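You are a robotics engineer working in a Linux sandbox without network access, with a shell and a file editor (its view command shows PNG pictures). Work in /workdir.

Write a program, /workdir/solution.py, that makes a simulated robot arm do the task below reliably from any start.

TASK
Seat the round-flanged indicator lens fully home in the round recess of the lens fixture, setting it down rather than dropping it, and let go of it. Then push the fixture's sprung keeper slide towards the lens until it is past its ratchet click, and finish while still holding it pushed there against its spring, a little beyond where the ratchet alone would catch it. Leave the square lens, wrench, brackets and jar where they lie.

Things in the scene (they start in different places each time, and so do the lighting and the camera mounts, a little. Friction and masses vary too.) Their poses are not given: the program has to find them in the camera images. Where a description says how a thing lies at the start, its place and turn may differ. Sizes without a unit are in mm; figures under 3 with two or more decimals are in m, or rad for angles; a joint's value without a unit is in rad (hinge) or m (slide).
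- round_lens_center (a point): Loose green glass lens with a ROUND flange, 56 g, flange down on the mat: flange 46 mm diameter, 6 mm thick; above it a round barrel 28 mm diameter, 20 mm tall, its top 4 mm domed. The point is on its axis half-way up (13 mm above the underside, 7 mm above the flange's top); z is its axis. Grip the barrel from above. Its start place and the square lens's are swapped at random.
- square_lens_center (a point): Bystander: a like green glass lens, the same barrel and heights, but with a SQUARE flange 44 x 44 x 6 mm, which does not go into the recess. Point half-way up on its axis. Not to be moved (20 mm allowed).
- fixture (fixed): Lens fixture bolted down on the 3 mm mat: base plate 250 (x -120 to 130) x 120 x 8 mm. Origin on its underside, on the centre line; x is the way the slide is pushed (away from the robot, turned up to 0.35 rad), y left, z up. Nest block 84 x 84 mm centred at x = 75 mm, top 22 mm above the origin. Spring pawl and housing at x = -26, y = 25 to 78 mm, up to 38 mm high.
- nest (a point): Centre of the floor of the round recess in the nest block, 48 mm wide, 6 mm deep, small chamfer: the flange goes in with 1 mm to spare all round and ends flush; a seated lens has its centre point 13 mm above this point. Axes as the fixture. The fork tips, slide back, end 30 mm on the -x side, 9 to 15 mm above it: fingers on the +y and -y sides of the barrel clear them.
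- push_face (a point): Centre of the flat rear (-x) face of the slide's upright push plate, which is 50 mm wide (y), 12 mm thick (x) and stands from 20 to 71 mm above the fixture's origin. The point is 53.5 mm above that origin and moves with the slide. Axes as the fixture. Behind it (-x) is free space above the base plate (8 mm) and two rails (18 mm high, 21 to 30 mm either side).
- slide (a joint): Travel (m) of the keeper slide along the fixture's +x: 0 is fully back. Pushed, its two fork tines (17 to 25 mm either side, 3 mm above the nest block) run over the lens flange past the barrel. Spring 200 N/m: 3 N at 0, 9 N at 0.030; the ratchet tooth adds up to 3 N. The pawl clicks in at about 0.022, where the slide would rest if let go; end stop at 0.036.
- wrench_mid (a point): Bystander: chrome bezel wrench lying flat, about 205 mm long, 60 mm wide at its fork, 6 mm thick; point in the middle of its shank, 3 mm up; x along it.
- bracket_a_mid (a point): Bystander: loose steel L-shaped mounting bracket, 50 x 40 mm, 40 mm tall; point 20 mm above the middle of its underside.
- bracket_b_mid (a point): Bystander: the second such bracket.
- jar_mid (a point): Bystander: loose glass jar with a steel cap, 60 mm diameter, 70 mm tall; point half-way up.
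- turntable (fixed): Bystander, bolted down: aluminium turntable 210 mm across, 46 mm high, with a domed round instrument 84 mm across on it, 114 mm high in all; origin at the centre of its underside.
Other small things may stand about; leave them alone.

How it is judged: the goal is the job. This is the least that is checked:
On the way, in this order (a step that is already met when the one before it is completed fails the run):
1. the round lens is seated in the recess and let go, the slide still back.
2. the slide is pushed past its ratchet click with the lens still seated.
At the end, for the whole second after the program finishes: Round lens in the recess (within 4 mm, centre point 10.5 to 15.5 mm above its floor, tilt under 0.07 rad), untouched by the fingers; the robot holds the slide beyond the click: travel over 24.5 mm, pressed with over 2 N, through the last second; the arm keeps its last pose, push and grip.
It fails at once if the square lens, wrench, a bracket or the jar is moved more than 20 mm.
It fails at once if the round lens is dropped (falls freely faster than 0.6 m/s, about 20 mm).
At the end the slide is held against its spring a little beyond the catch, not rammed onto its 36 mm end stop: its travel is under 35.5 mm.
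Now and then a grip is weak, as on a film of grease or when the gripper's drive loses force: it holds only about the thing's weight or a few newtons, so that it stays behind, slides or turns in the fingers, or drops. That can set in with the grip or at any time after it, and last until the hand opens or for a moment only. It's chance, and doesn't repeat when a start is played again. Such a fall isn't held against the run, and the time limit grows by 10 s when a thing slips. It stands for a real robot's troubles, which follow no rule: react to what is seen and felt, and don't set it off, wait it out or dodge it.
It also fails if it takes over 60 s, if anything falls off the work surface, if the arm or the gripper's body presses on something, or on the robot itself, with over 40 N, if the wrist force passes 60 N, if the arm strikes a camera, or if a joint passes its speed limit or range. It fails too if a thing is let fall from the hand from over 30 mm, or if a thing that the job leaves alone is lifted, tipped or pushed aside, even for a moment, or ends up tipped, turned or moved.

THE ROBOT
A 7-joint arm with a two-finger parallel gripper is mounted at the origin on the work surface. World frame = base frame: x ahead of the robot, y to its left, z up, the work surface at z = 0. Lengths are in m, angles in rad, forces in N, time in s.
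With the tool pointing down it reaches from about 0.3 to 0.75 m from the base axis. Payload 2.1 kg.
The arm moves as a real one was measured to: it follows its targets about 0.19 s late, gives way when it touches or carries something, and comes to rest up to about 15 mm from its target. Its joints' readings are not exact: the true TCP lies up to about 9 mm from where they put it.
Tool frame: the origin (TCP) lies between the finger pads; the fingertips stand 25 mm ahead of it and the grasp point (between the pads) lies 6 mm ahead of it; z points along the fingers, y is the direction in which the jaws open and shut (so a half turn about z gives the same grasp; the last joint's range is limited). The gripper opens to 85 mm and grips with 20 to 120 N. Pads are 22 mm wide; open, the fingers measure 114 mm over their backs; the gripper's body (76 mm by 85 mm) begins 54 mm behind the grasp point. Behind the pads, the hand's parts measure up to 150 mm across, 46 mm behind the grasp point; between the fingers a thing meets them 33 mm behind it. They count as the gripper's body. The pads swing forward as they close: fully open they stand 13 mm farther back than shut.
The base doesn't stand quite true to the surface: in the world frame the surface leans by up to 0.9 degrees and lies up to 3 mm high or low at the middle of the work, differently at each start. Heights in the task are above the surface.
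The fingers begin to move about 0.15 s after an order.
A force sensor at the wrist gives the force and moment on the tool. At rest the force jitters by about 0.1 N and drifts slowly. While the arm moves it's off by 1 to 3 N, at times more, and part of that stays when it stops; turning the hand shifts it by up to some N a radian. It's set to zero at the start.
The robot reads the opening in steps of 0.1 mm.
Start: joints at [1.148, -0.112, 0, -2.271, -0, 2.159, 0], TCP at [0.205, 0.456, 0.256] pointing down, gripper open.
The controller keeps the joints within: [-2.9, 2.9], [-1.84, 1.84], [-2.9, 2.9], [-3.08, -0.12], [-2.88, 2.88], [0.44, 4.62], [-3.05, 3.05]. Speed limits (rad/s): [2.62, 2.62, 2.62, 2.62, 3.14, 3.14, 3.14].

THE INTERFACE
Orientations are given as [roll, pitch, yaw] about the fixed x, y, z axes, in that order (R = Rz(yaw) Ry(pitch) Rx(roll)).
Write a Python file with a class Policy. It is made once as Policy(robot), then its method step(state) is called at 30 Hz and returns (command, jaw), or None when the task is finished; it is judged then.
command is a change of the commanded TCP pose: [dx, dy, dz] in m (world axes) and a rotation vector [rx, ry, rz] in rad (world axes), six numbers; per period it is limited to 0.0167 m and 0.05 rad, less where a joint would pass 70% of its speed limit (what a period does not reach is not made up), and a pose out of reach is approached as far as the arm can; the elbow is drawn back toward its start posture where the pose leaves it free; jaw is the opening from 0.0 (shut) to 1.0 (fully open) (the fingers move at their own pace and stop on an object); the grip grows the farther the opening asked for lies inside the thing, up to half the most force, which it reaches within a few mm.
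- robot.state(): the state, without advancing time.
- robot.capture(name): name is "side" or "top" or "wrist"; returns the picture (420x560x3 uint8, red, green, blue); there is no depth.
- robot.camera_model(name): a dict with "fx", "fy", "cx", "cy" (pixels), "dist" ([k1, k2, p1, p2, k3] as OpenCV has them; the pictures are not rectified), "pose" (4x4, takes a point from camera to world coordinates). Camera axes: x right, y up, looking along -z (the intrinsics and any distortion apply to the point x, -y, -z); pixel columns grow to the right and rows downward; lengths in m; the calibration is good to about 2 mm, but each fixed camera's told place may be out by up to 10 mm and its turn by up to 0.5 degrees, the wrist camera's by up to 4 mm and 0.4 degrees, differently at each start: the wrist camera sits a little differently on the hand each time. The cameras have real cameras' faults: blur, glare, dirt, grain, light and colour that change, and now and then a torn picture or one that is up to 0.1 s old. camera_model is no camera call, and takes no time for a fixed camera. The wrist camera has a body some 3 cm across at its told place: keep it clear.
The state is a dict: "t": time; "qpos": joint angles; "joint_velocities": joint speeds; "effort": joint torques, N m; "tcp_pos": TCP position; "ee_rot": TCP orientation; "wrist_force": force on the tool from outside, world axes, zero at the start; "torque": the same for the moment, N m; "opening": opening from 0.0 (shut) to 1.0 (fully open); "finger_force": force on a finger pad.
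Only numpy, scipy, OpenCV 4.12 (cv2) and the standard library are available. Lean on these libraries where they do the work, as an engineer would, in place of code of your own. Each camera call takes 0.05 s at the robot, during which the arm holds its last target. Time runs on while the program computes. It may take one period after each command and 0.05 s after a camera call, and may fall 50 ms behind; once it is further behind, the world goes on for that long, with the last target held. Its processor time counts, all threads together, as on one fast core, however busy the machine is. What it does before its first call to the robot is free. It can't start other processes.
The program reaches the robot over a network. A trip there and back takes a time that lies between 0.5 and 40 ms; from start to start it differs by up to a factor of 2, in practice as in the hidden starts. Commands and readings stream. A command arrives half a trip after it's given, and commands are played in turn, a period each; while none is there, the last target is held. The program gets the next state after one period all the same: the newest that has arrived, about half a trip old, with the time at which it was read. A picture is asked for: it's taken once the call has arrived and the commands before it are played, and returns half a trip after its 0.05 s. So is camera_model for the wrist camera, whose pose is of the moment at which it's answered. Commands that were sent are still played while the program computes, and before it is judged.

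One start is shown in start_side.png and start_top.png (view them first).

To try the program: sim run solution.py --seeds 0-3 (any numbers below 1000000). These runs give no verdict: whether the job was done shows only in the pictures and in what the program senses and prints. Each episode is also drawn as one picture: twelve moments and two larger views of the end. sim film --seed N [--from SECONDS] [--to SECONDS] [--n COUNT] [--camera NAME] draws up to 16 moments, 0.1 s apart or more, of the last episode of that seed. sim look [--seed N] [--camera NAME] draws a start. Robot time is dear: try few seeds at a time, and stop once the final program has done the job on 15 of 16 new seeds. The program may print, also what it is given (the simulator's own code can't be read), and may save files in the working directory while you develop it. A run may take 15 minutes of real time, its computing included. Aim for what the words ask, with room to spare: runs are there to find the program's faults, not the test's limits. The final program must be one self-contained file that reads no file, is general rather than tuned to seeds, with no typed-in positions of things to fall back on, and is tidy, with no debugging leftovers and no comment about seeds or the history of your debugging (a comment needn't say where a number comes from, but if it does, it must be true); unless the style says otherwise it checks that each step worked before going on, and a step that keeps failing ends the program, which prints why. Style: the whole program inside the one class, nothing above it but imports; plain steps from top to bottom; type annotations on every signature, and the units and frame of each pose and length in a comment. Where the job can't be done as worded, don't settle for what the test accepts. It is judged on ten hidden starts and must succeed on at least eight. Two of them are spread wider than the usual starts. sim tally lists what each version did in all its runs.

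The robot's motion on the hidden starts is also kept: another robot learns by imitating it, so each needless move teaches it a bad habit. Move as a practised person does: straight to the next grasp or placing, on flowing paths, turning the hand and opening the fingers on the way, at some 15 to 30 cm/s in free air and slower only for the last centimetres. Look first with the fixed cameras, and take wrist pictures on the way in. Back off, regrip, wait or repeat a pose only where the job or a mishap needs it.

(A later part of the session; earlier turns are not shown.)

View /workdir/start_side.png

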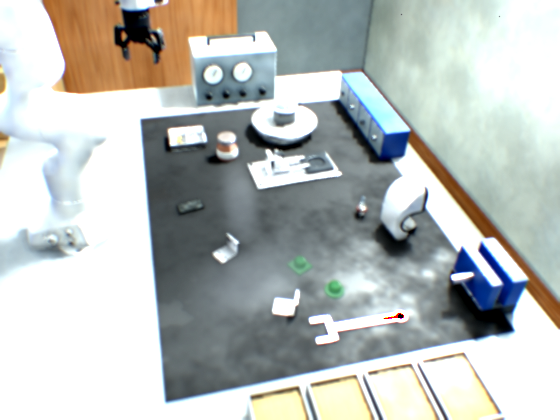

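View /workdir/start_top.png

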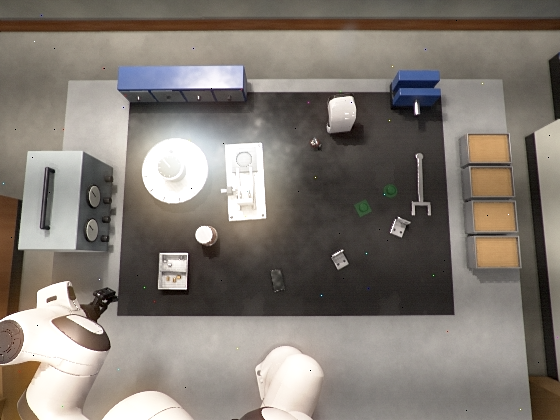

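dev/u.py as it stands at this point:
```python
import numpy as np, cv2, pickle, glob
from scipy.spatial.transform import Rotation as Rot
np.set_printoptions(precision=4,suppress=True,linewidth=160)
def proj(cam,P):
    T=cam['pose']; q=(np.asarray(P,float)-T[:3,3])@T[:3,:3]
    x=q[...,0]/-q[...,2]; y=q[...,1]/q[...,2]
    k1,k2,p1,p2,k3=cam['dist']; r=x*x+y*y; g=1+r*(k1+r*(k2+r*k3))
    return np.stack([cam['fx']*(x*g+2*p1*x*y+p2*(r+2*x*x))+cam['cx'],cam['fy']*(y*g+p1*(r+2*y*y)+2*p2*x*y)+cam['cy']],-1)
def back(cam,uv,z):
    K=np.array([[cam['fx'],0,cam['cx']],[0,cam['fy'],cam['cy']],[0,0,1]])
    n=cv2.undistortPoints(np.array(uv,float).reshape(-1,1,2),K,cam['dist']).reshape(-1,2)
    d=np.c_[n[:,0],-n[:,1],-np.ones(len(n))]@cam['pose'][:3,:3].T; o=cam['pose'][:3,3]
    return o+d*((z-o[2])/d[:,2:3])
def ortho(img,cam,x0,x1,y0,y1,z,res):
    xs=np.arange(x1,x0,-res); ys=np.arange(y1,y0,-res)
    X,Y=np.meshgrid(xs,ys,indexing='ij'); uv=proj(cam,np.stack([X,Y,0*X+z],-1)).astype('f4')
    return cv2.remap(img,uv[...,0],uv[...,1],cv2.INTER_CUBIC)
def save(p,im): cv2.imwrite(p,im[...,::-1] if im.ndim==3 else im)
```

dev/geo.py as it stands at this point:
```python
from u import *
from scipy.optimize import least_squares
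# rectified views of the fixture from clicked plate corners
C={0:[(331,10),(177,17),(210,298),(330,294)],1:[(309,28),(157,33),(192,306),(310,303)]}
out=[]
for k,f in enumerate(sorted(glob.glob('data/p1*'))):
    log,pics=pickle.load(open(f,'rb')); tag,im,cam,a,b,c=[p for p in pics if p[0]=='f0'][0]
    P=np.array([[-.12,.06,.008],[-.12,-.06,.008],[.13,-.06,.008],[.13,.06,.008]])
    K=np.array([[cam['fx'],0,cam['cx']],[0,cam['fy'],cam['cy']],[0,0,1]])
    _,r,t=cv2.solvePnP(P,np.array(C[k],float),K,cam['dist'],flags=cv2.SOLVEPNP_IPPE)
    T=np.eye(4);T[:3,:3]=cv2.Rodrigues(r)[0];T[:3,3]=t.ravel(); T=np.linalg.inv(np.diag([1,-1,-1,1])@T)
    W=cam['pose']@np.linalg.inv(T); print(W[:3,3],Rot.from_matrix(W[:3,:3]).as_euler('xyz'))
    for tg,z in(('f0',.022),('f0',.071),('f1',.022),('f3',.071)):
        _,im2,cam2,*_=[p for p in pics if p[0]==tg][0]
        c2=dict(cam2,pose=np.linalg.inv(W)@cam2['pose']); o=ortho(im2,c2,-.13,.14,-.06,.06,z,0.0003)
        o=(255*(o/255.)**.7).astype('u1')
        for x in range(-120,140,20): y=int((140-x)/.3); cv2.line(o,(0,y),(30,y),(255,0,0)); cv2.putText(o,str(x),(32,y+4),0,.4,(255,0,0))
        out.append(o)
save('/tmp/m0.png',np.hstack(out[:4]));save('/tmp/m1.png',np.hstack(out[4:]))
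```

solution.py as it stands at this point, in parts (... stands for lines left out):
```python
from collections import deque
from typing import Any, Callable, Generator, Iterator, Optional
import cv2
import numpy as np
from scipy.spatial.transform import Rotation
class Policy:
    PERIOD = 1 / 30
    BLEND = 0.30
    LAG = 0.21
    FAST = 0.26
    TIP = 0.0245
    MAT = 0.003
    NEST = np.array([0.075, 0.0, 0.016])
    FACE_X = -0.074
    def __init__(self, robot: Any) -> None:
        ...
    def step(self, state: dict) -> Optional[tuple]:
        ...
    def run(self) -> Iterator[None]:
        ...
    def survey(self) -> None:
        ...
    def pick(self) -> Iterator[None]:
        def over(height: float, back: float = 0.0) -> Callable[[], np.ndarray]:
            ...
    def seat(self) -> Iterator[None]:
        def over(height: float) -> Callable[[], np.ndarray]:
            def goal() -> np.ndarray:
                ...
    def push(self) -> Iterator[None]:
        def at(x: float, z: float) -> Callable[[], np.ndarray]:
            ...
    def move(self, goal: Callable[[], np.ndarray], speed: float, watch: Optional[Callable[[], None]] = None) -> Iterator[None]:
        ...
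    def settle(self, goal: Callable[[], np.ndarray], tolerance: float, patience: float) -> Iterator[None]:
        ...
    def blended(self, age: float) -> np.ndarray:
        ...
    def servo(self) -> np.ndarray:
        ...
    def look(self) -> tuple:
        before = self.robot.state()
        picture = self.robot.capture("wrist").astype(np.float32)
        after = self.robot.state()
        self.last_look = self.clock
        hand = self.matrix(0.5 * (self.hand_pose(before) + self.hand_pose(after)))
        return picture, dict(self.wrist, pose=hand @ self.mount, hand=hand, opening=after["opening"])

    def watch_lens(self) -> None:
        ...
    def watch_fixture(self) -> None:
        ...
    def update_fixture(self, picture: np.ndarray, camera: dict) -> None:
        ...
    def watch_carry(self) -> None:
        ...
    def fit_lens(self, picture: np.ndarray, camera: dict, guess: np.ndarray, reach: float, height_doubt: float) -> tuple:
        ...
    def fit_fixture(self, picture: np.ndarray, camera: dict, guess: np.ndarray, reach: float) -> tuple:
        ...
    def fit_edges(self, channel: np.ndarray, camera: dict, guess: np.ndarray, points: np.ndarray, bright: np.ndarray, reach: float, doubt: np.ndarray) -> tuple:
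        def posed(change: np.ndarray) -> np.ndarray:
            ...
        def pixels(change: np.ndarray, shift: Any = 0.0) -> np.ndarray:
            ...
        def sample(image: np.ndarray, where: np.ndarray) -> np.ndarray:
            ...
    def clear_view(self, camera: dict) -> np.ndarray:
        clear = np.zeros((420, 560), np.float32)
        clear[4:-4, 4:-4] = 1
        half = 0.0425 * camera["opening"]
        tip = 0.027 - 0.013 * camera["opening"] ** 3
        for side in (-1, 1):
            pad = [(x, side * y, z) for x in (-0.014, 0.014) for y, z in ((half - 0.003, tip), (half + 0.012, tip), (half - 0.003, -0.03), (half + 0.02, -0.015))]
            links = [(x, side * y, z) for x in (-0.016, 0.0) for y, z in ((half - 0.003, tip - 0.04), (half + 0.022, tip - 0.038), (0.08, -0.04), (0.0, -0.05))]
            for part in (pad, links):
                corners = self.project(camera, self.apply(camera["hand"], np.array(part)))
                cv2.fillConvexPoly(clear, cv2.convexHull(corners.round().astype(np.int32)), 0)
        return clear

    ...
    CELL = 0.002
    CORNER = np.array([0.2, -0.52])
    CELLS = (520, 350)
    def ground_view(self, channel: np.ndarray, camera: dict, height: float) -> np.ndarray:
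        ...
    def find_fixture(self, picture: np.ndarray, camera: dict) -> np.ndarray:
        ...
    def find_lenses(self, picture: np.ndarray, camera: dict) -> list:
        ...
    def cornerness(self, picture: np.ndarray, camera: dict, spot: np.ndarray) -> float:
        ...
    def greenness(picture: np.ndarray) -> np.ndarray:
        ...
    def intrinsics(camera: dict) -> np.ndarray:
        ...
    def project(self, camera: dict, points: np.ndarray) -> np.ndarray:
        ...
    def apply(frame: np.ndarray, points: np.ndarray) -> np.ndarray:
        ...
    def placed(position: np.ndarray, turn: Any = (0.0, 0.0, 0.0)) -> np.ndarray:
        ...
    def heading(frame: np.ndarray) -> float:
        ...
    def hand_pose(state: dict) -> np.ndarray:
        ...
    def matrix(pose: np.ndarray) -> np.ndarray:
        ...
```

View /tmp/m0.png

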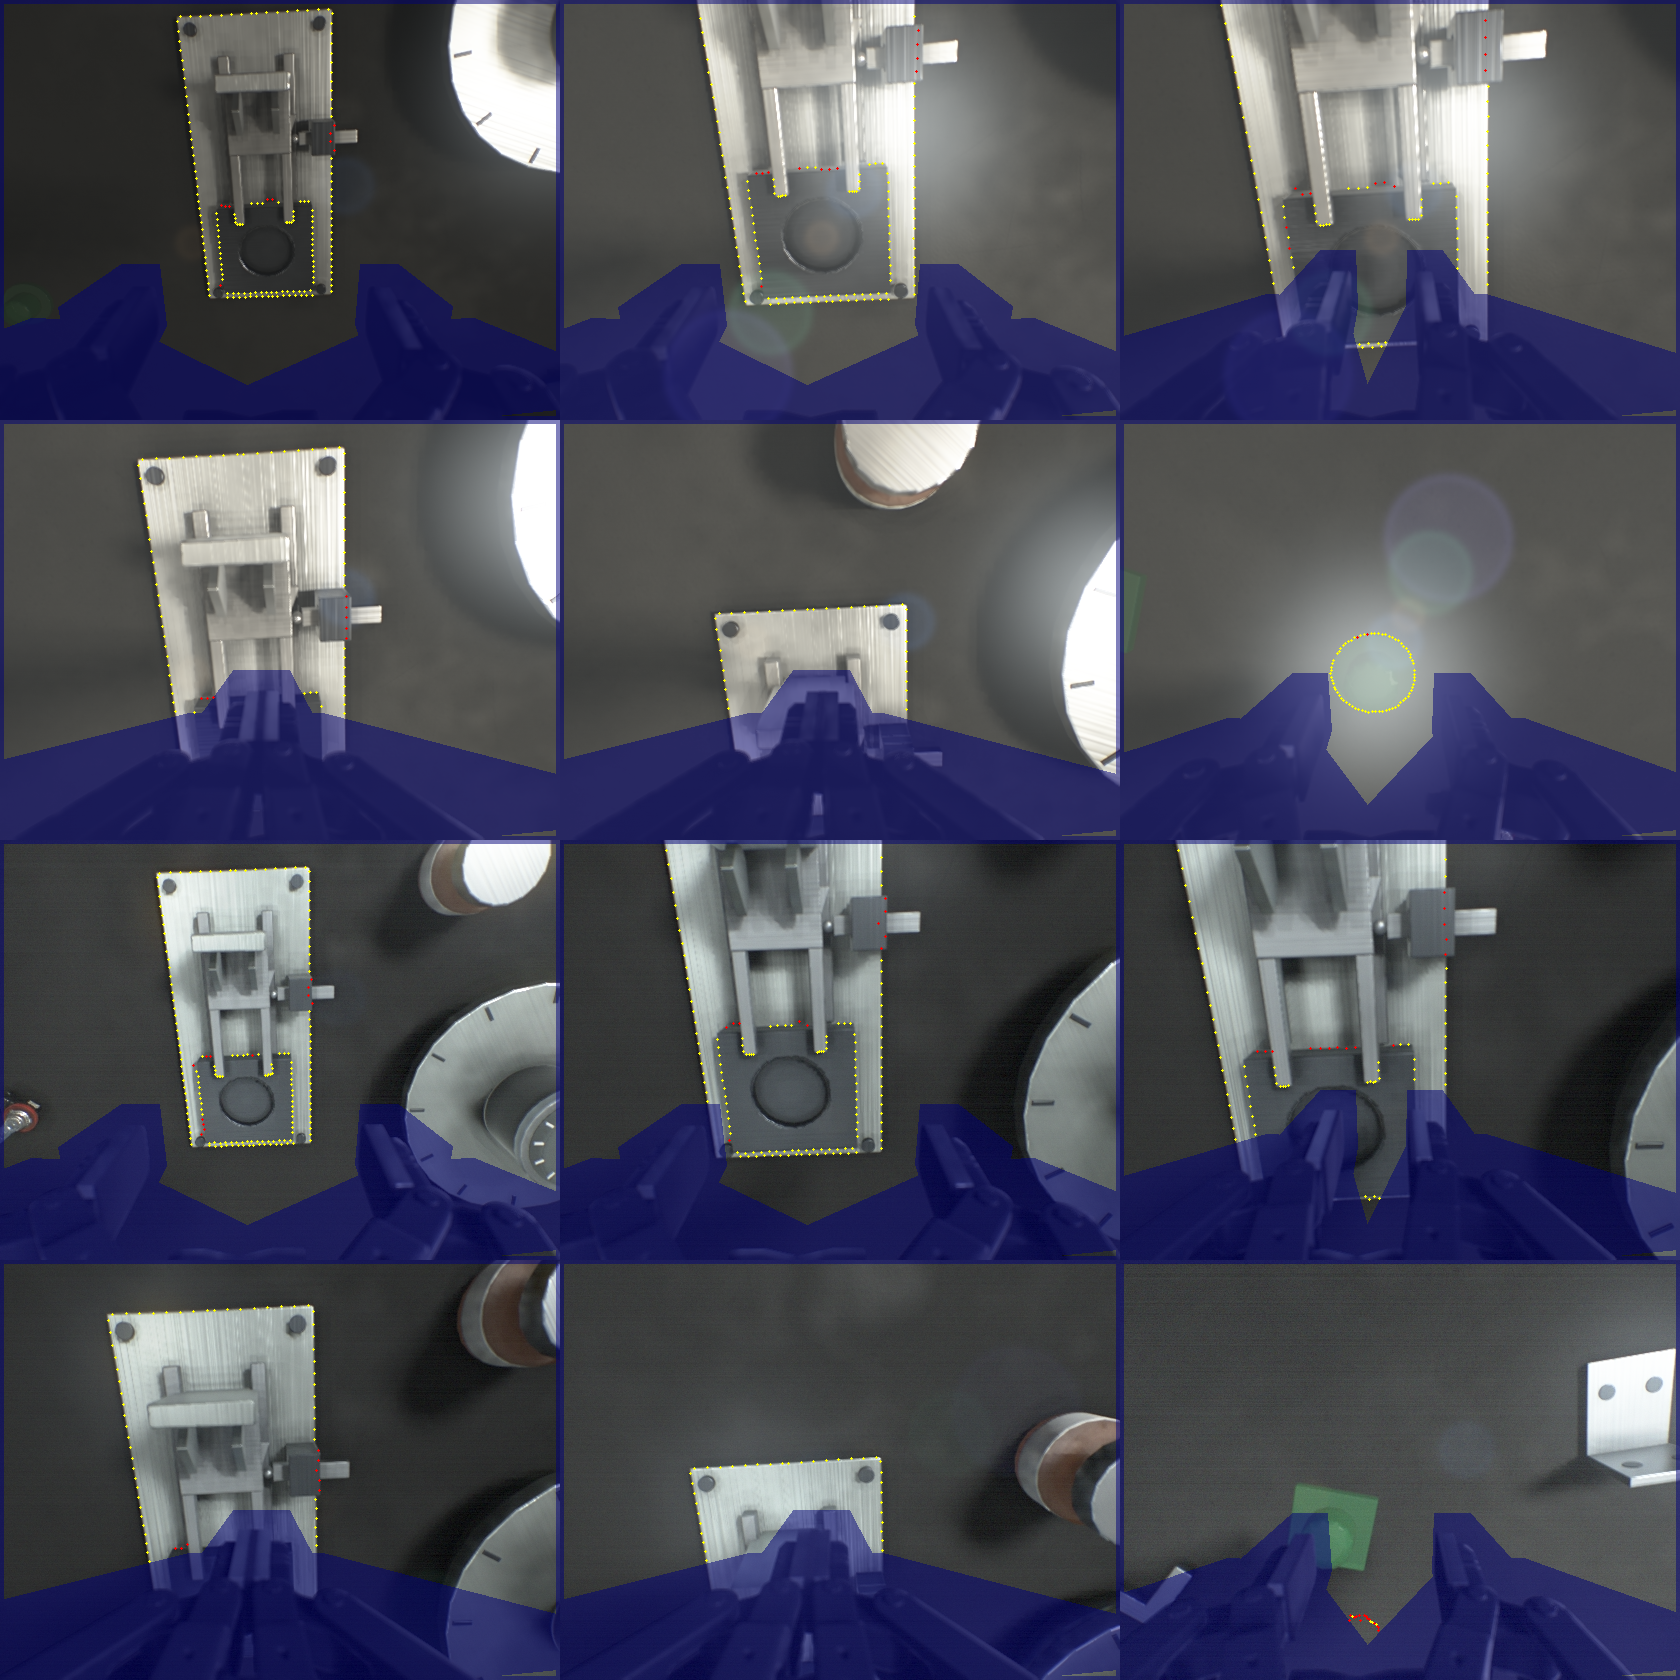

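```bash
cd /workdir; sed -i 's/for x in (-0.014, 0.014) for y, z in ((half - 0.003, tip)/for x in (-0.009, 0.014) for y, z in ((half - 0.003, tip)/; s/0.5 \* (self.hand_pose(before) + self.hand_pose(after))/0.3 * self.hand_pose(before) + 0.7 * self.hand_pose(after)/; s/share > 0.6/share > 0.7/' solution.py
cat > dev/logged.py <<'E'
import sys; sys.path.insert(0,'/workdir')
import numpy as np, pickle, time, os
import solution
class Policy(solution.Policy):
    def __init__(self, robot):
        np.set_printoptions(precision=4,suppress=True,linewidth=160)
        self.L=[]; self.V=[]; self.C=[]; outer=self
        class R:
            def state(s): return robot.state()
            def camera_model(s,n): return robot.camera_model(n)
            def capture(s,n):
                a=robot.state(); im=robot.capture(n); outer.C.append((n,im,a,robot.state(),robot.camera_model(n) if n!='wrist' else None)); return im
        super().__init__(R())
    def fit_edges(self,channel,camera,guess,points,*a,**k):
        r=super().fit_edges(channel,camera,guess,points,*a,**k)
        self.V.append(dict(i=len(self.C)-1,t=self.robot.state()['t'],cam=camera,guess=guess,n=len(points),pose=r[0],share=r[1])); return r
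    def phase(self):
        g=self.steps; o=[]
        while g is not None and getattr(g,'gi_frame',None): o.append('%s:%d'%(g.gi_code.co_name,g.gi_frame.f_lineno)); g=g.gi_yieldfrom
        return o[1:3]
    def step(self,s):
        try: r=super().step(s)
        except Exception:
            import traceback; traceback.print_exc(file=sys.stdout); r=None
        self.L.append(dict(s=s,aim=self.aim.copy(),sent=self.sent.copy(),trim=self.trim.copy(),jaw=self.jaw,ph=self.phase(),F=getattr(self,'fixture',np.eye(4)).copy(),held=None if getattr(self,'held',None) is None else self.held.copy()))
        if r is None:
            self.robot.capture('wrist'); self.robot.capture('side')
            n='/workdir/data/r_%d.pkl'%int(time.time()*1000); pickle.dump((self.L,self.V,self.C,self.mount,self.wrist),open(n,'wb')); print(n)
        return r
E
sim run dev/logged.py --seeds 1-2
```

```text
seed 1: ran (17.86 s)
  peaks (forces smoothed over 0.04 s; joint_speed as a share of its limit): {'wrist_N': 17.34, 'joint_speed': 0.42}
  printed:
    held [-0.0026  0.      0.0386] 0.29834894613583135
    seat [ 0.0052 -0.0029  0.0015] [-0.5292 -0.201   7.3982]
    /workdir/data/r_1799213959131.pkl
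seed 2: ran (15.99 s, 0.07 s of it while the program computed)
  peaks (forces smoothed over 0.04 s; joint_speed as a share of its limit): {'wrist_N': 15.41, 'joint_speed': 0.28}
  printed:
    held [-0.0009  0.      0.033 ] 0.47456674473067906
    seat [-0.0006 -0.0007 -0.0022] [-2.572  -0.746   6.0337]
    /workdir/data/r_1799213955974.pkl
seed 1 drawn, picture: /workdir/pics/film_6_1.png
seed 2 drawn, picture: /workdir/pics/film_6_2.png
2 run
```

View /workdir/pics/film_6_1.png

```bash
cd /workdir; cat > dev/show.py <<'E'
from u import *
import sys; sys.path.insert(0,'.')
from solution import Policy as P
f=sys.argv[1]; t0=float(sys.argv[2]); t1=float(sys.argv[3]); st=int(sys.argv[4])
L,V,C,mount,wrist=pickle.load(open(f,'rb'))
ev=[]
for l in L[::st]:
    s=l['s']; h=P.hand_pose(s); Fi=np.linalg.inv(l['F'])
    ev.append((s['t'],'%5.2f %-22s aim%s err%s rot%s trim%s inF%s f%s o%.3f ff%.0f'%(s['t'],','.join(l['ph']),(l['aim'][:3]*1000).round().astype(int),((h-l['aim'])[:3]*1000).round(1),((h-l['aim'])[3:]*1000).round().astype(int),(l['trim'][:3]*1000).round().astype(int),(P.apply(Fi,h[:3])*1000).round(1),s['wrist_force'].round(1),s['opening'],s['finger_force'])))
for v in V:
    if v['n']<150: ev.append((v['t'],'%5.2f   #%d LENS %.2f world%s tool%s'%(v['t'],v['i'],v['share'],(v['pose'][:3,3]*1000).round(1),(P.apply(np.linalg.inv(v['cam']['hand']),v['pose'][:3,3])*1000).round(1))))
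    else: ev.append((v['t'],'%5.2f   #%d FIXT %.2f nest%s rot%s'%(v['t'],v['i'],v['share'],(P.apply(v['pose'],P.NEST)*1000).round(1),Rot.from_matrix(v['pose'][:3,:3]).as_rotvec().round(3))))
for t,e in sorted(ev,key=lambda e:e[0]):
    if t0<=t<=t1: print(e)
E
cat > dev/pics.py <<'E'
from u import *
import sys
L,V,C,mount,wrist=pickle.load(open(sys.argv[1],'rb'))
idx=eval(sys.argv[2]); T=[]
for i in idx:
    im=C[i][1].copy(); cv2.putText(im,'#%d t=%.2f'%(i,C[i][3]['t']),(5,20),0,.6,(255,255,0),2); T.append(im)
while len(T)%3: T.append(T[0]*0)
save('/tmp/m0.png',np.vstack([np.hstack(T[i:i+3]) for i in range(0,len(T),3)]))
E
python3 dev/show.py data/r_1799213959131.pkl 0 20 4
```

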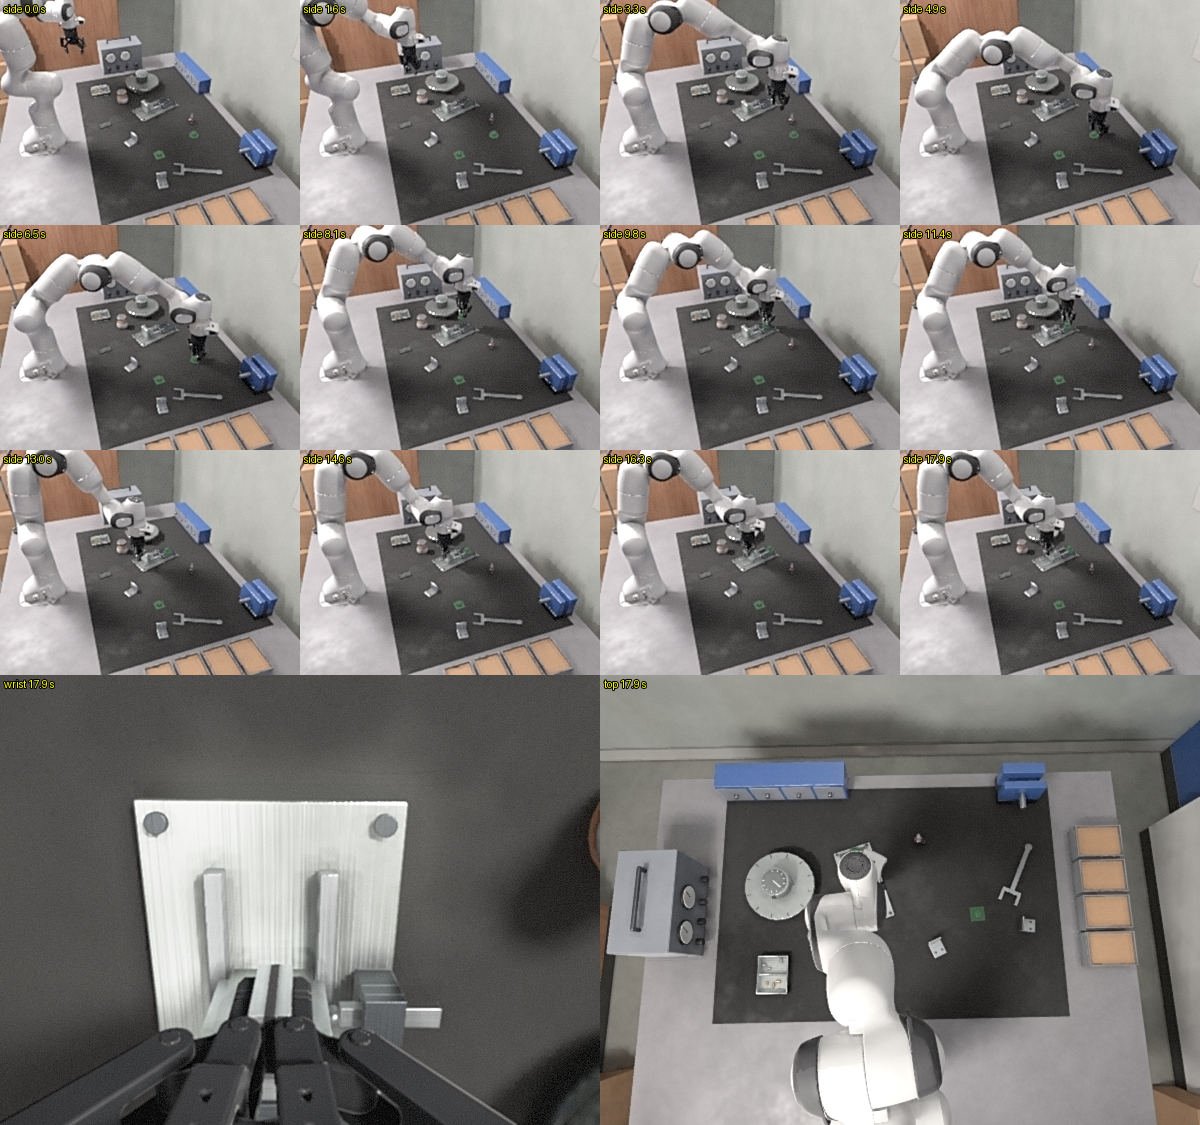

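```text
 0.01 pick:72,move:135       aim[207 452 254] err[-2.5  3.5  0.6] rot[0 0 4] trim[0 0 0] inF[-217.   458.5  251.7] f[ 0.1 -0.  -0.1] o1.000 ff0
 0.33 pick:72,move:135       aim[238 410 248] err[-32.8  45.2   7.2] rot[ 0  0 58] trim[0 0 0] inF[-217.   458.5  251.7] f[-0.2  0.1  0.1] o1.000 ff0
 0.47 pick:72,move:135       aim[258 382 243] err[-49.7  69.4   9.4] rot[ 1  5 84] trim[0 0 0] inF[-215.1  453.9  249.5] f[-0.9  1.6  0.8] o0.844 ff0
 0.60 pick:72,move:135       aim[278 354 239] err[-57.7  82.9   8.4] rot[ 3 18 89] trim[0 0 0] inF[-208.2  436.4  244.1] f[-0.9  1.9 -0.2] o0.628 ff0
 0.73 pick:72,move:135       aim[298 327 234] err[-56.6  85.6   7.6] rot[ 5 27 87] trim[ 0 -1  0] inF[-196.2  405.8  238.8] f[-0.9  1.6 -3.2] o0.619 ff0
 0.87 pick:72,move:135       aim[318 299 230] err[-53.1  83.5   8.1] rot[ 5 28 84] trim[ 0 -1  0] inF[-183.5  369.8  234.9] f[-0.5  0.5 -1.4] o0.619 ff0
 1.00 pick:72,move:135       aim[339 271 225] err[-52.   81.    9.2] rot[ 6 27 83] trim[ 0 -1  0] inF[-173.2  334.3  231.6] f[-0.2 -0.8  1.7] o0.619 ff0
 1.13 pick:72,move:135       aim[359 243 221] err[-52.9  79.8  10. ] rot[ 7 24 83] trim[ 0 -1  0] inF[-164.4  300.5  228. ] f[-2.   0.4 -0.7] o0.619 ff0
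 1.27 pick:72,move:135       aim[379 215 217] err[-54.2  79.2  10.4] rot[ 7 22 84] trim[ 0 -1  1] inF[-155.6  267.5  224. ] f[-0.   0.9  0.4] o0.619 ff0
 1.40 pick:72,move:135       aim[399 187 212] err[-55.   78.8  10.6] rot[ 7 20 85] trim[ 0 -1  1] inF[-146.5  234.5  219.8] f[ 0.5  0.6 -0.7] o0.619 ff0
 1.53 pick:72,move:135       aim[419 160 208] err[-56.1  78.2  11.3] rot[ 8 17 85] trim[ 0 -2  1] inF[-137.6  201.4  216.1] f[-1.5  0.8  0.2] o0.619 ff0
 1.67 pick:72,move:135       aim[440 132 203] err[-58.2  77.6  13.5] rot[10 10 86] trim[ 0 -2  1] inF[-129.7  168.6  213.9] f[-3.   1.7 -0.3] o0.619 ff0
 1.80 pick:72,move:135       aim[460 104 199] err[-61.   77.1  15.1] rot[13  3 87] trim[ 0 -2  1] inF[-122.5  136.2  211. ] f[-2.2  1.2  2. ] o0.619 ff0
 1.93 pick:72,move:135       aim[480  76 195] err[-64.5  76.3  14.5] rot[13 -1 88] trim[ 1 -2  0] inF[-115.9  103.7  206.1] f[ 0.6  0.7 -0.7] o0.619 ff0
 2.07 pick:72,move:135       aim[500  48 190] err[-66.2  75.6  14.5] rot[ 7 -2 92] trim[ 1 -2  0] inF[-107.7   70.7  201.6] f[-1.7  0.2 -0.2] o0.619 ff0
 2.20 pick:72,move:135       aim[520  20 186] err[-66.6  74.7  15.1] rot[-1  1 96] trim[ 1 -2  0] inF[-98.3  37.1 197.8] f[ 0.1  1.2 -2. ] o0.619 ff0
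 2.33 pick:72,move:135       aim[540  -7 181] err[-67.1  75.3  15.7] rot[-3  1 97] trim[ 2 -2  0] inF[-88.5   5.  194. ] f[-1.3 -0.4  0.6] o0.619 ff0
 2.47 pick:72,move:135       aim[561 -35 177] err[-67.5  76.3  16.1] rot[-1  1 97] trim[ 2 -2  0] inF[-78.5 -26.8 190. ] f[-1.4 -1.2 -0.2] o0.619 ff0
 2.60 pick:72,move:135       aim[581 -63 172] err[-67.5  77.2  16.4] rot[-1 -1 97] trim[ 2 -2  0] inF[-68.1 -58.9 185.9] f[-2.5  0.9  0.9] o0.619 ff0
 2.73 pick:72,move:135       aim[601 -91 168] err[-66.6  77.7  16.4] rot[-3 -4 96] trim[ 3 -2  0] inF[-57.  -91.5 181.5] f[-2.2 -1.3  1.4] o0.619 ff0
 2.87 pick:72,move:135       aim[ 621 -119  164] err[-65.2  77.1  16.2] rot[-10 -10  95] trim[ 3 -2  0] inF[ -45.7 -125.4  176.8] f[-1.5  1.1 -0.5] o0.619 ff0
 3.02   #3 LENS 0.83 world[ 704.1 -213.7    3.9] tool[ 45.4 179.3 174.8]
 3.06 pick:72,move:135       aim[ 653 -157  159] err[-66.8  72.9  13.8] rot[-20 -14  81] trim[ 4 -2  0] inF[ -30.9 -175.1  170. ] f[-2.7 -2.  -1.4] o0.619 ff0
 3.19 pick:72,move:135       aim[ 676 -183  157] err[-73.1  74.9  11.4] rot[-23 -10  74] trim[ 4 -2 -1] inF[ -22.9 -203.1  165.2] f[-2.2  0.  -2.1] o0.619 ff0
 3.26   #4 LENS 0.89 world[ 702.1 -215.3    2.9] tool[ 42.5 124.6 167.5]
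 3.39 pick:73,move:135       aim[ 703 -214  148] err[-69.9  69.2  16. ] rot[-23  -8  56] trim[ 4 -2 -1] inF[  -6.4 -248.4  161.3] f[-2.  -1.6 -0.3] o0.619 ff0
 3.49   #5 LENS 1.00 world[ 700.2 -217.2    0.1] tool[ 29.7  70.5 164.5]
 3.59 pick:73,move:135       aim[ 703 -215  118] err[-37.9  32.8  42.9] rot[-22  -5  20] trim[ 6 -3 -1] inF[  11.6 -293.4  158.3] f[-1.9 -1.3 -1.7] o0.619 ff0
 3.73   #6 LENS 1.00 world[ 695.2 -216.7   -1.5] tool[  8.6  18.9 157.8]
 3.79 pick:73,move:135       aim[ 701 -216   88] err[-12.4   7.2  59.8] rot[-22  -2   0] trim[ 8 -4 -2] inF[  25.7 -326.4  145.2] f[-0.5 -0.9  0.6] o0.619 ff0
 3.96   #7 LENS 1.00 world[ 688.1 -211.4   -5.4] tool[ -4.8  -7.9 133.5]
 3.99 pick:73,move:135       aim[ 695 -217   69] err[ 0.3  1.9 49.8] rot[-9 12 -2] trim[ 8 -4 -3] inF[  30.  -334.4  115.7] f[-3.9 -0.3 -0.5] o0.619 ff0
 4.12 pick:74,move:135       aim[ 695 -216   61] err[ 0.5  3.  36.4] rot[ 0 21  0] trim[ 9 -4 -3] inF[  30.3 -332.9   94.5] f[-2.3 -0.9  0.6] o0.619 ff0
 4.19   #8 LENS 1.00 world[ 688.8 -210.4   -3.8] tool[-3.6 -4.5 94.5]
 4.33 pick:74,move:135       aim[ 692 -214   49] err[ 3.1  1.4 22. ] rot[ 5 19  0] trim[10 -5 -4] inF[  30.6 -332.6   68.4] f[-2.3 -0.5 -0.5] o0.619 ff0
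 4.42   #9 LENS 1.00 world[ 689.3 -210.    -1.5] tool[-4.2 -5.1 66.6]
 4.53 pick:74,move:135       aim[ 690 -212   38] err[ 6.3 -2.2 19.4] rot[ 8  9 -4] trim[ 9 -6 -3] inF[  31.1 -333.9   54.4] f[-1.2 -0.2 -0.3] o0.619 ff0
 4.65   #10 LENS 0.97 world[ 688.8 -209.1   -0.1] tool[-5.6 -6.6 52.7]
 4.72 pick:75,settle:147     aim[ 689 -210   34] err[ 7.2 -3.1 14.2] rot[10 -2 -8] trim[ 8 -6 -3] inF[  31.  -332.9   45.1] f[-2.  -0.9 -0.3] o0.619 ff0
 4.85 pick:75,settle:147     aim[ 689 -210   34] err[ 5.5 -1.7  7.6] rot[11 -5 -7] trim[ 7 -6 -4] inF[  29.9 -330.9   38.5] f[-1.6 -0.5  0.6] o0.619 ff0
 4.98 pick:75,settle:147     aim[ 689 -210   34] err[3.1 0.  1.1] rot[ 9 -5 -1] trim[ 6 -6 -4] inF[  28.2 -328.6   32. ] f[-3.1 -1.4  0.5] o0.619 ff0
 5.12 pick:75,settle:147     aim[ 689 -210   34] err[ 1.5  0.9 -2.9] rot[ 6 -3  7] trim[ 6 -7 -3] inF[  26.9 -327.2   28. ] f[-2.4 -0.3 -0. ] o0.619 ff0
 5.25 pick:75,settle:147     aim[ 689 -210   34] err[ 1.1  0.7 -4.3] rot[ 4 -2 13] trim[ 5 -7 -2] inF[  26.5 -327.3   26.7] f[-2.5  0.7  0.5] o0.619 ff0
 5.38 pick:75,settle:147     aim[ 689 -210   34] err[ 1.1  0.7 -4.7] rot[ 3 -2 15] trim[ 5 -7  0] inF[  26.5 -327.3   26.2] f[-2.6  0.5  1. ] o0.619 ff0
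 5.52 pick:75,settle:147     aim[ 689 -210   34] err[ 1.2  0.5 -4.6] rot[ 2  0 12] trim[ 4 -7  1] inF[  26.5 -327.5   26.4] f[-2.4  0.   0.4] o0.619 ff0
 5.65 pick:75,settle:147     aim[ 689 -210   34] err[ 1.1 -0.5 -4.2] rot[-1  1  8] trim[ 4 -7  3] inF[  26.1 -328.4   26.7] f[-2.4 -0.  -0.6] o0.619 ff0
 5.78 pick:78                aim[ 689 -210   34] err[ 1.2 -1.3 -3.2] rot[-2  1  4] trim[ 4 -7  4] inF[  25.9 -329.2   27.7] f[-2.5 -0.2 -0.4] o0.619 ff0
 5.92 pick:78                aim[ 689 -210   34] err[ 1.6 -1.9 -1.5] rot[-4 -1  1] trim[ 3 -6  5] inF[  26.2 -329.9   29.5] f[-2.9 -0.2 -0.5] o0.565 ff0
 6.05 pick:78                aim[ 689 -210   34] err[ 2.6 -0.7  1.7] rot[-3 -5 -1] trim[ 3 -6  5] inF[  27.5 -329.2   32.6] f[-2.2 -0.4  1. ] o0.333 ff0
 6.22   #11 LENS 0.82 world[ 692.7 -212.3   -1.4] tool[ 1.2  2.6 38.2]
 6.25 seat:95,move:135       aim[ 689 -210   64] err[  1.1  -0.3 -27.9] rot[-2 -3 -1] trim[ 2 -6  4] inF[  26.2 -328.2   33.1] f[-1.9  1.3  4.5] o0.298 ff61
 6.38 seat:95,move:135       aim[ 689 -210   88] err[  1.2  -0.4 -51.4] rot[-2 -3 -1] trim[ 2 -6  3] inF[  26.2 -328.4   33.5] f[-3.  -0.2 -1.6] o0.298 ff60
 6.44   #12 LENS 0.68 world[ 692.  -213.    -0.6] tool[ 0.9  2.7 38.2]
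 6.58 seat:96,move:135       aim[ 684 -184  100] err[  8.7 -27.6 -53.5] rot[-11 -12  -1] trim[ 1 -5  4] inF[  28.3 -330.8   43.9] f[-3.3  0.2 -1.4] o0.298 ff60
 6.67   #13 LENS 0.79 world[ 696.  -214.9   19.2] tool[ 0.8  2.8 37.9]
 6.78 seat:96,move:135       aim[ 675 -133  103] err[ 20.4 -76.8 -26. ] rot[-14 -18  -1] trim[ 1 -5  6] inF[  31.  -329.8   74.2] f[-3.2 -0.1 -0.9] o0.298 ff60
 6.91   #14 LENS 0.71 world[ 696.9 -204.    54.8] tool[ 0.7  2.8 37.8]
 6.97 seat:96,move:135       aim[665 -82 106] err[  26.7 -104.9   -5.6] rot[ -6 -24  -5] trim[ 0 -5  6] inF[  35.4 -307.1   97.4] f[-3.8  0.3  0.5] o0.298 ff60
 7.14   #15 LENS 0.76 world[ 686.4 -156.3   67. ] tool[ 0.7  3.2 37.6]
 7.17 seat:96,move:135       aim[656 -31 109] err[  25.3 -106.7   -4. ] rot[10 -6 -5] trim[ 0 -4  6] inF[  41.2 -257.   101.7] f[-4.2  0.3 -1.5] o0.298 ff60
 7.31 seat:96,move:135       aim[649   3 111] err[  24.6 -102.2   -5.5] rot[13  3  0] trim[ 0 -4  6] inF[  47.1 -218.3  102.1] f[-3.3 -2.8 -0.6] o0.298 ff60
 7.38   #16 LENS 0.76 world[672.9 -88.6  67.6] tool[ 0.7  3.1 37.6]
 7.51 seat:96,move:135       aim[640  54 113] err[ 22.7 -97.8  -6.3] rot[13  8  2] trim[-1 -3  6] inF[  54.4 -162.1  103.9] f[-2.5 -1.7  0.2] o0.298 ff60
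 7.61   #17 LENS 0.81 world[659.4 -26.8  70.7] tool[ 0.6  3.1 37.5]
 7.71 seat:96,move:135       aim[631 105 116] err[ 20.5 -97.5  -5.4] rot[13 10  0] trim[-1 -3  6] inF[  60.  -109.7  107.4] f[-2.2  0.2 -0.4] o0.298 ff60
 7.84   #18 LENS 0.78 world[646.1  32.3  75. ] tool[ 0.8  3.2 37.3]
 7.84   #18 FIXT 0.72 nest[644.7 102.2  19.5] rot[-0.006 -0.002  0.343]
 7.91 seat:97,move:135       aim[643 105 114] err[ -3.  -46.7   0.2] rot[ 11  11 -14] trim[-1 -3  6] inF[ 55.7 -40.1 110.1] f[-3.3  0.   0.8] o0.298 ff60
 8.07   #19 LENS 0.82 world[634.8  88.4  78.9] tool[ 0.6  3.1 37.2]
 8.07   #19 FIXT 0.75 nest[649.5 100.2  20.9] rot[-0.007 -0.006  0.347]
 8.10 seat:97,move:135       aim[644 105  95] err[-11.7  -4.   22.1] rot[ 9 10 -8] trim[-1 -2  6] inF[ 61.2   3.8 112.6] f[-3.5  1.3  0.4] o0.298 ff60
 8.23 seat:97,move:135       aim[648 103  83] err[-17.3  10.7  34.1] rot[ 7 10 -6] trim[ 1 -3  5] inF[ 62.1  18.6 112.7] f[-3.   1.6 -1.1] o0.298 ff60
 8.30   #20 LENS 0.84 world[632.1 111.2  78.9] tool[ 0.6  3.3 37.4]
 8.30   #20 FIXT 0.81 nest[652.5  94.2  20.4] rot[-0.006 -0.009  0.36 ]
 8.43 seat:98,move:135       aim[648 103  80] err[-14.9   7.6  30.6] rot[ 3  5 -9] trim[ 4 -5  3] inF[ 63.2  14.9 106.1] f[-2.4 -0.1 -0.1] o0.298 ff60
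 8.53   #21 LENS 0.87 world[635.3 105.9  67.3] tool[ 0.6  3.  37.2]
 8.53   #21 FIXT 0.81 nest[652.   93.6  17.8] rot[-0.003 -0.014  0.365]
 8.62 seat:98,move:135       aim[649 101  75] err[-13.5   5.1  18.4] rot[  2   4 -21] trim[ 8 -7 -2] inF[63.9 16.  88.9] f[-2.1  0.5 -1.2] o0.298 ff60
 8.76   #22 LENS 0.82 world[638.4 101.2  47.4] tool[ 0.3  3.  36.8]
 8.76   #22 FIXT 0.90 nest[651.8  94.4  17.5] rot[-0.009 -0.01   0.364]
 8.82 seat:98,move:135       aim[650  98  69] err[-9.8  4.8  9.8] rot[  0   5 -28] trim[12 -7 -3] inF[67.4 12.3 77.3] f[-2.1 -1.3 -1. ] o0.298 ff60
 8.98   #23 LENS 0.76 world[645.1  99.5  37.3] tool[ 0.5  2.9 36.8]
 8.98   #23 FIXT 0.88 nest[651.5  94.3  19.2] rot[-0.008 -0.007  0.366]
 9.02 seat:98,move:135       aim[650  97  65] err[-4.7  4.5  8.1] rot[ -1   3 -25] trim[14 -8 -2] inF[72.   8.5 71.1] f[-2.5 -0.9 -1.5] o0.298 ff60
 9.15 seat:101               aim[650  97  62] err[-1.5  2.5  7.9] rot[ -1   1 -18] trim[15 -8 -2] inF[74.5  5.3 66.7] f[-2.2 -0.5  0.2] o0.298 ff60
 9.22   #24 LENS 0.89 world[650.7  96.1  32.5] tool[ 0.2  2.8 36.3]
 9.22   #24 FIXT 0.89 nest[650.9  93.9  19.2] rot[-0.011 -0.008  0.368]
 9.35 seat:101               aim[650  97  58] err[ 1.2 -0.2  7.4] rot[-1  0 -7] trim[15 -8 -2] inF[76.   1.8 62.2] f[-2.6 -0.7 -0.5] o0.298 ff60
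 9.45   #25 LENS 0.87 world[653.   93.5  27.2] tool[ 0.2  2.9 36.4]
 9.45   #25 FIXT 0.89 nest[650.   94.4  19.2] rot[-0.011 -0.008  0.366]
 9.55 seat:101               aim[650  97  54] err[ 1.7 -0.9  7. ] rot[-1  0 -1] trim[14 -7 -2] inF[76.7  0.7 57.8] f[-2.   0.1 -0.4] o0.298 ff60
 9.68   #26 LENS 0.79 world[652.9  93.3  22.8] tool[ 0.1  2.9 36.1]
 9.68   #26 FIXT 0.85 nest[649.8  94.6  19.3] rot[-0.011 -0.009  0.364]
 9.75 seat:101               aim[650  97  50] err[ 2.1 -0.9  7.5] rot[-1 -1  1] trim[14 -7 -2] inF[77.4  0.4 54.2] f[-3.2 -0.2  4.7] o0.298 ff61
 9.92   #27 LENS 0.82 world[653.9  93.4  21.5] tool[ 0.2  2.9 36. ]
 9.92   #27 FIXT 0.89 nest[650.   94.6  19.9] rot[-0.011 -0.008  0.363]
 9.95 seat:101               aim[649  97  46] err[ 3.5 -0.9 11.5] rot[-2 -4  2] trim[14 -7 -2] inF[78.4 -0.1 54.2] f[-3.3 -0.5  2.9] o0.298 ff60
10.08 seat:108               aim[649  97  45] err[ 4.  -0.9 12.7] rot[-2 -5  3] trim[14 -7 -2] inF[78.7 -0.1 54.1] f[-2.9 -0.5  4.5] o0.298 ff61
10.22 seat:108               aim[649  97  45] err[ 4.6 -0.8 12.7] rot[-3 -7  3] trim[14 -7 -2] inF[79.2 -0.3 54.1] f[-2.9 -0.7  5.7] o0.298 ff61
10.35 seat:108               aim[649  97  45] err[ 5.  -0.8 12.6] rot[-3 -9  3] trim[14 -7 -2] inF[79.7 -0.3 54. ] f[-3.2 -0.7  6.4] o0.298 ff61
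10.45   #28 LENS 0.71 world[655.9  93.8  21.3] tool[ 0.3  2.8 36. ]
10.45   #28 FIXT 0.88 nest[649.6  94.5  19.7] rot[-0.012 -0.009  0.363]
10.55 seat:113               aim[649  97  45] err[ 5.3 -0.7 12.6] rot[ -3 -10   3] trim[14 -7 -2] inF[80.1 -0.5 53.5] f[-3.  -0.5  6.4] o0.298 ff61
10.68 seat:113               aim[649  97  45] err[ 4.9 -0.8 11. ] rot[-3 -9  3] trim[14 -7 -2] inF[79.7 -0.4 51.9] f[-4.4  0.7 13. ] o0.410 ff8
10.82   #29 FIXT 0.83 nest[649.4  94.5  18.8] rot[-0.012 -0.005  0.364]
10.88 push:119,move:135      aim[649  96  75] err[  5.4   0.7 -20.4] rot[ -3 -10   4] trim[12 -7 -6] inF[80.3 -0.3 50.5] f[-2.7 -0.3  6.4] o0.550 ff3
11.04   #30 FIXT 0.85 nest[649.7  94.7  19.6] rot[-0.016 -0.009  0.364]
11.07 push:120,move:135      aim[633  89  93] err[ 22.1   7.5 -38.9] rot[ -3 -11   4] trim[11 -7 -8] inF[80.6 -0.4 50.9] f[-2.4 -0.4  2.1] o0.550 ff1
11.21 push:120,move:135      aim[609  80 101] err[ 46.4  16.5 -46. ] rot[ -4 -12   4] trim[10 -7 -7] inF[80.9 -0.7 51.8] f[-2.3 -0.5 -0.7] o0.550 ff0
11.28   #31 FIXT 0.78 nest[650.5  94.7  22. ] rot[-0.015 -0.01   0.364]
11.41 push:120,move:135      aim[573  67 113] err[ 81.8  28.1 -43. ] rot[ -6 -21   3] trim[ 9 -7 -5] inF[80.1 -2.2 66.5] f[-0.3  0.3 -1.6] o0.550 ff0
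11.50   #32 FIXT 0.87 nest[645.8  92.6  22.8] rot[-0.014 -0.003  0.365]
11.60 push:122,move:135      aim[547  57 120] err[ 82.8  26.7 -32.8] rot[ -6 -10   3] trim[ 7 -8 -4] inF[53.4 -4.  81.1] f[-4.1 -0.4 -0.2] o0.550 ff0
11.73   #33 FIXT 0.80 nest[641.8  93.1  22.7] rot[-0.011  0.004  0.365]
11.80 push:122,move:135      aim[510  43 120] err[ 82.4  26.1 -17.7] rot[-2  9  2] trim[ 5 -8 -2] inF[16.6 -4.6 96.1] f[-2.3  0.2  0.3] o0.438 ff0
11.96   #34 FIXT 0.86 nest[640.4  94.8  20.6] rot[0.01  0.003 0.365]
11.99 push:122,move:135      aim[474  30 122] err[ 85.   27.2 -10. ] rot[-2 13  3] trim[ 3 -8 -2] inF[-15.6  -4.8 104.8] f[-0.9 -2.  -0.2] o0.101 ff0
12.12 push:123,move:135      aim[474  30 110] err[61.1 18.7  3.7] rot[-1 15  3] trim[ 2 -9 -1] inF[-40.5  -5.4 108.8] f[-0.1  0.4 -0.8] o0.000 ff0
12.19   #35 FIXT 0.88 nest[638.8  97.8  20.2] rot[-0.001 -0.005  0.368]
12.32 push:123,move:135      aim[473  30  86] err[24.3  4.6 27.3] rot[ 0 17  2] trim[ 0 -9  0] inF[-80.5  -4.7 108.3] f[-1.3 -1.6 -0.4] o0.000 ff0
12.43   #36 FIXT 1.00 nest[641.6 102.6  19.1] rot[-0.007 -0.002  0.369]
12.53 push:124,move:135      aim[474  34  74] err[ 0.2 -4.6 31.8] rot[-1 10  0] trim[-1 -9  0] inF[-104.7   -4.4  102.3] f[-3.6 -0.6  1.1] o0.000 ff0
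12.66   #37 FIXT 1.00 nest[644.5 106.2  17.7] rot[-0.005 -0.002  0.372]
12.72 push:124,move:135      aim[478  36  74] err[-12.6  -7.3  17.1] rot[-4  1  1] trim[ 0 -8 -2] inF[-115.6   -6.1   88.6] f[-3.3 -1.5  0.7] o0.000 ff0
12.89   #38 FIXT 1.00 nest[645.7 107.4  18.5] rot[-0.003 -0.001  0.374]
12.93 push:124,move:135      aim[483  38  74] err[-17.8  -9.7   4.2] rot[-5  1  1] trim[ 4 -6 -4] inF[-120.5   -7.5   76.1] f[-1.4 -0.4  0.7] o0.000 ff0
13.06 push:124,move:135      aim[486  40  74] err[-19.2 -10.8  -0.5] rot[-5  2  1] trim[ 8 -4 -4] inF[-120.4   -7.9   71.2] f[-3.1 -0.6 -0.2] o0.000 ff0
13.12   #39 FIXT 1.00 nest[646.7 108.3  20.1] rot[-0.004  0.     0.376]
13.25 push:124,move:135      aim[490  42  74] err[-13.7  -9.3  -0.9] rot[-6 -4  7] trim[11 -1 -4] inF[-110.    -8.    70.6] f[-1.4  0.5  0.3] o0.000 ff0
13.35   #40 FIXT 1.00 nest[647.9 107.9  20.1] rot[-0.006  0.001  0.374]
13.45 push:124,move:135      aim[494  44  74] err[-7.2 -6.9 -0.6] rot[ -8 -14  14] trim[12  0 -4] inF[-99.3  -7.6  69.2] f[-2.4 -1.1  0.4] o0.000 ff0
13.57   #41 FIXT 1.00 nest[647.3 106.6  20.3] rot[-0.009 -0.002  0.372]
13.64 push:124,move:135      aim[499  46  74] err[-4.3 -5.5 -1.3] rot[ -9 -18  17] trim[10  1 -3] inF[-91.9  -6.8  68.5] f[-1.9 -0.4 -0.6] o0.000 ff0
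13.81   #42 FIXT 1.00 nest[646.3 105.3  20.1] rot[-0.01  -0.     0.369]
13.84 push:124,move:135      aim[503  49  74] err[-8.1 -7.4 -1.6] rot[-5 -5 10] trim[10  2 -2] inF[-90.7  -6.   68.2] f[-4.6 -2.5  1.3] o0.000 ff2
13.97 push:124,move:135      aim[506  50  74] err[-10.4  -8.6  -1.6] rot[-4  1  5] trim[10  3 -2] inF[-89.1  -5.4  68.4] f[-4.8 -3.   0.4] o0.000 ff2
14.03   #43 FIXT 1.00 nest[646.9 105.3  20. ] rot[-0.009  0.     0.37 ]
14.17 push:124,move:135      aim[510  52  74] err[-11.6  -9.5  -1.7] rot[-2  6  0] trim[12  6 -1] inF[-85.7  -5.5  68.4] f[-5.  -3.9  1.8] o0.000 ff2
14.27   #44 FIXT 1.00 nest[647.5 105.5  20.2] rot[-0.008 -0.001  0.371]
14.37 push:124,move:135      aim[515  54  75] err[-13.1 -10.6  -1.7] rot[ 0 13 -3] trim[13  8 -1] inF[-82.5  -5.7  68.5] f[-8.  -6.   1.4] o0.000 ff3
14.50   #45 FIXT 1.00 nest[646.9 105.1  20.3] rot[-0.01  -0.002  0.371]
14.57 push:124,move:135      aim[520  56  75] err[-16.6 -12.1  -1.7] rot[ 1 19 -5] trim[17 12  0] inF[-81.3  -5.4  68.6] f[-10.2  -7.6   1.9] o0.000 ff5
14.73   #46 FIXT 1.00 nest[649.2 105.7  20.4] rot[-0.007 -0.002  0.371]
14.77 push:124,move:135      aim[524  58  75] err[-17.6 -12.8  -1.7] rot[ 2 20 -7] trim[21 16  1] inF[-78.   -5.5  68.8] f[-11.4 -10.    2.2] o0.000 ff6
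14.90 push:125,settle:147    aim[525  58  75] err[-15.8 -12.3  -1.7] rot[ 2 21 -7] trim[24 19  1] inF[-75.2  -5.7  68.8] f[-13.  -11.7   2.2] o0.000 ff7
15.03 push:125,settle:147    aim[525  58  75] err[-10.   -9.7  -1.6] rot[ 1 17 -5] trim[27 22  2] inF[-68.9  -5.4  68.9] f[ -8.1 -11.3  -1.5] o0.000 ff4
15.17 push:125,settle:147    aim[525  58  75] err[-0.8 -5.1 -1.6] rot[-2  9 -3] trim[27 24  2] inF[-58.6  -4.4  68.9] f[ -8.8 -11.6   0.1] o0.000 ff5
15.30 push:125,settle:147    aim[525  58  75] err[ 4.1 -3.3 -1.6] rot[-3  5 -3] trim[26 25  3] inF[-53.4  -4.5  68.8] f[-12.2 -12.6   3.9] o0.000 ff7
15.43 push:125,settle:147    aim[525  58  75] err[ 4.  -3.3 -1.6] rot[-3  6 -3] trim[25 26  3] inF[-53.5  -4.5  68.8] f[-11.9 -13.    3.7] o0.000 ff6
15.57 push:125,settle:147    aim[525  58  75] err[ 4.  -3.3 -1.6] rot[-3  6 -3] trim[24 28  4] inF[-53.4  -4.5  68.8] f[-11.9 -13.    3.2] o0.000 ff7
15.70 push:125,settle:147    aim[525  58  75] err[ 4.  -3.3 -1.6] rot[-3  6 -3] trim[22 29  4] inF[-53.4  -4.5  68.8] f[-11.8 -13.7   3.2] o0.000 ff7
15.83 push:125,settle:147    aim[525  58  75] err[ 4.  -3.2 -1.6] rot[-3  6 -3] trim[21 30  5] inF[-53.4  -4.5  68.8] f[-11.9 -14.    3.4] o0.000 ff7
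15.97 push:125,settle:147    aim[525  58  75] err[ 4.  -3.2 -1.7] rot[-3  6 -3] trim[20 31  5] inF[-53.4  -4.4  68.8] f[-11.8 -14.4   3.6] o0.000 ff7
16.10 push:125,settle:147    aim[525  58  75] err[ 3.9 -3.2 -1.7] rot[-3  6 -3] trim[18 32  6] inF[-53.5  -4.4  68.8] f[-10.8 -15.    3.1] o0.000 ff6
16.23 push:125,settle:147    aim[525  58  75] err[ 3.8 -2.9 -1.7] rot[-2  6 -2] trim[17 33  7] inF[-53.5  -4.1  68.8] f[-10.3 -13.5   1.9] o0.000 ff6
16.37                        aim[525  58  75] err[ 2.9 -0.1 -2. ] rot[-1  6  3] trim[16 33  7] inF[-53.3  -0.9  68.4] f[ -9.7 -13.1   1.5] o0.000 ff5
16.43   #47 FIXT 0.95 nest[647.6 104.3  21.3] rot[-0.003 -0.008  0.37 ]
```

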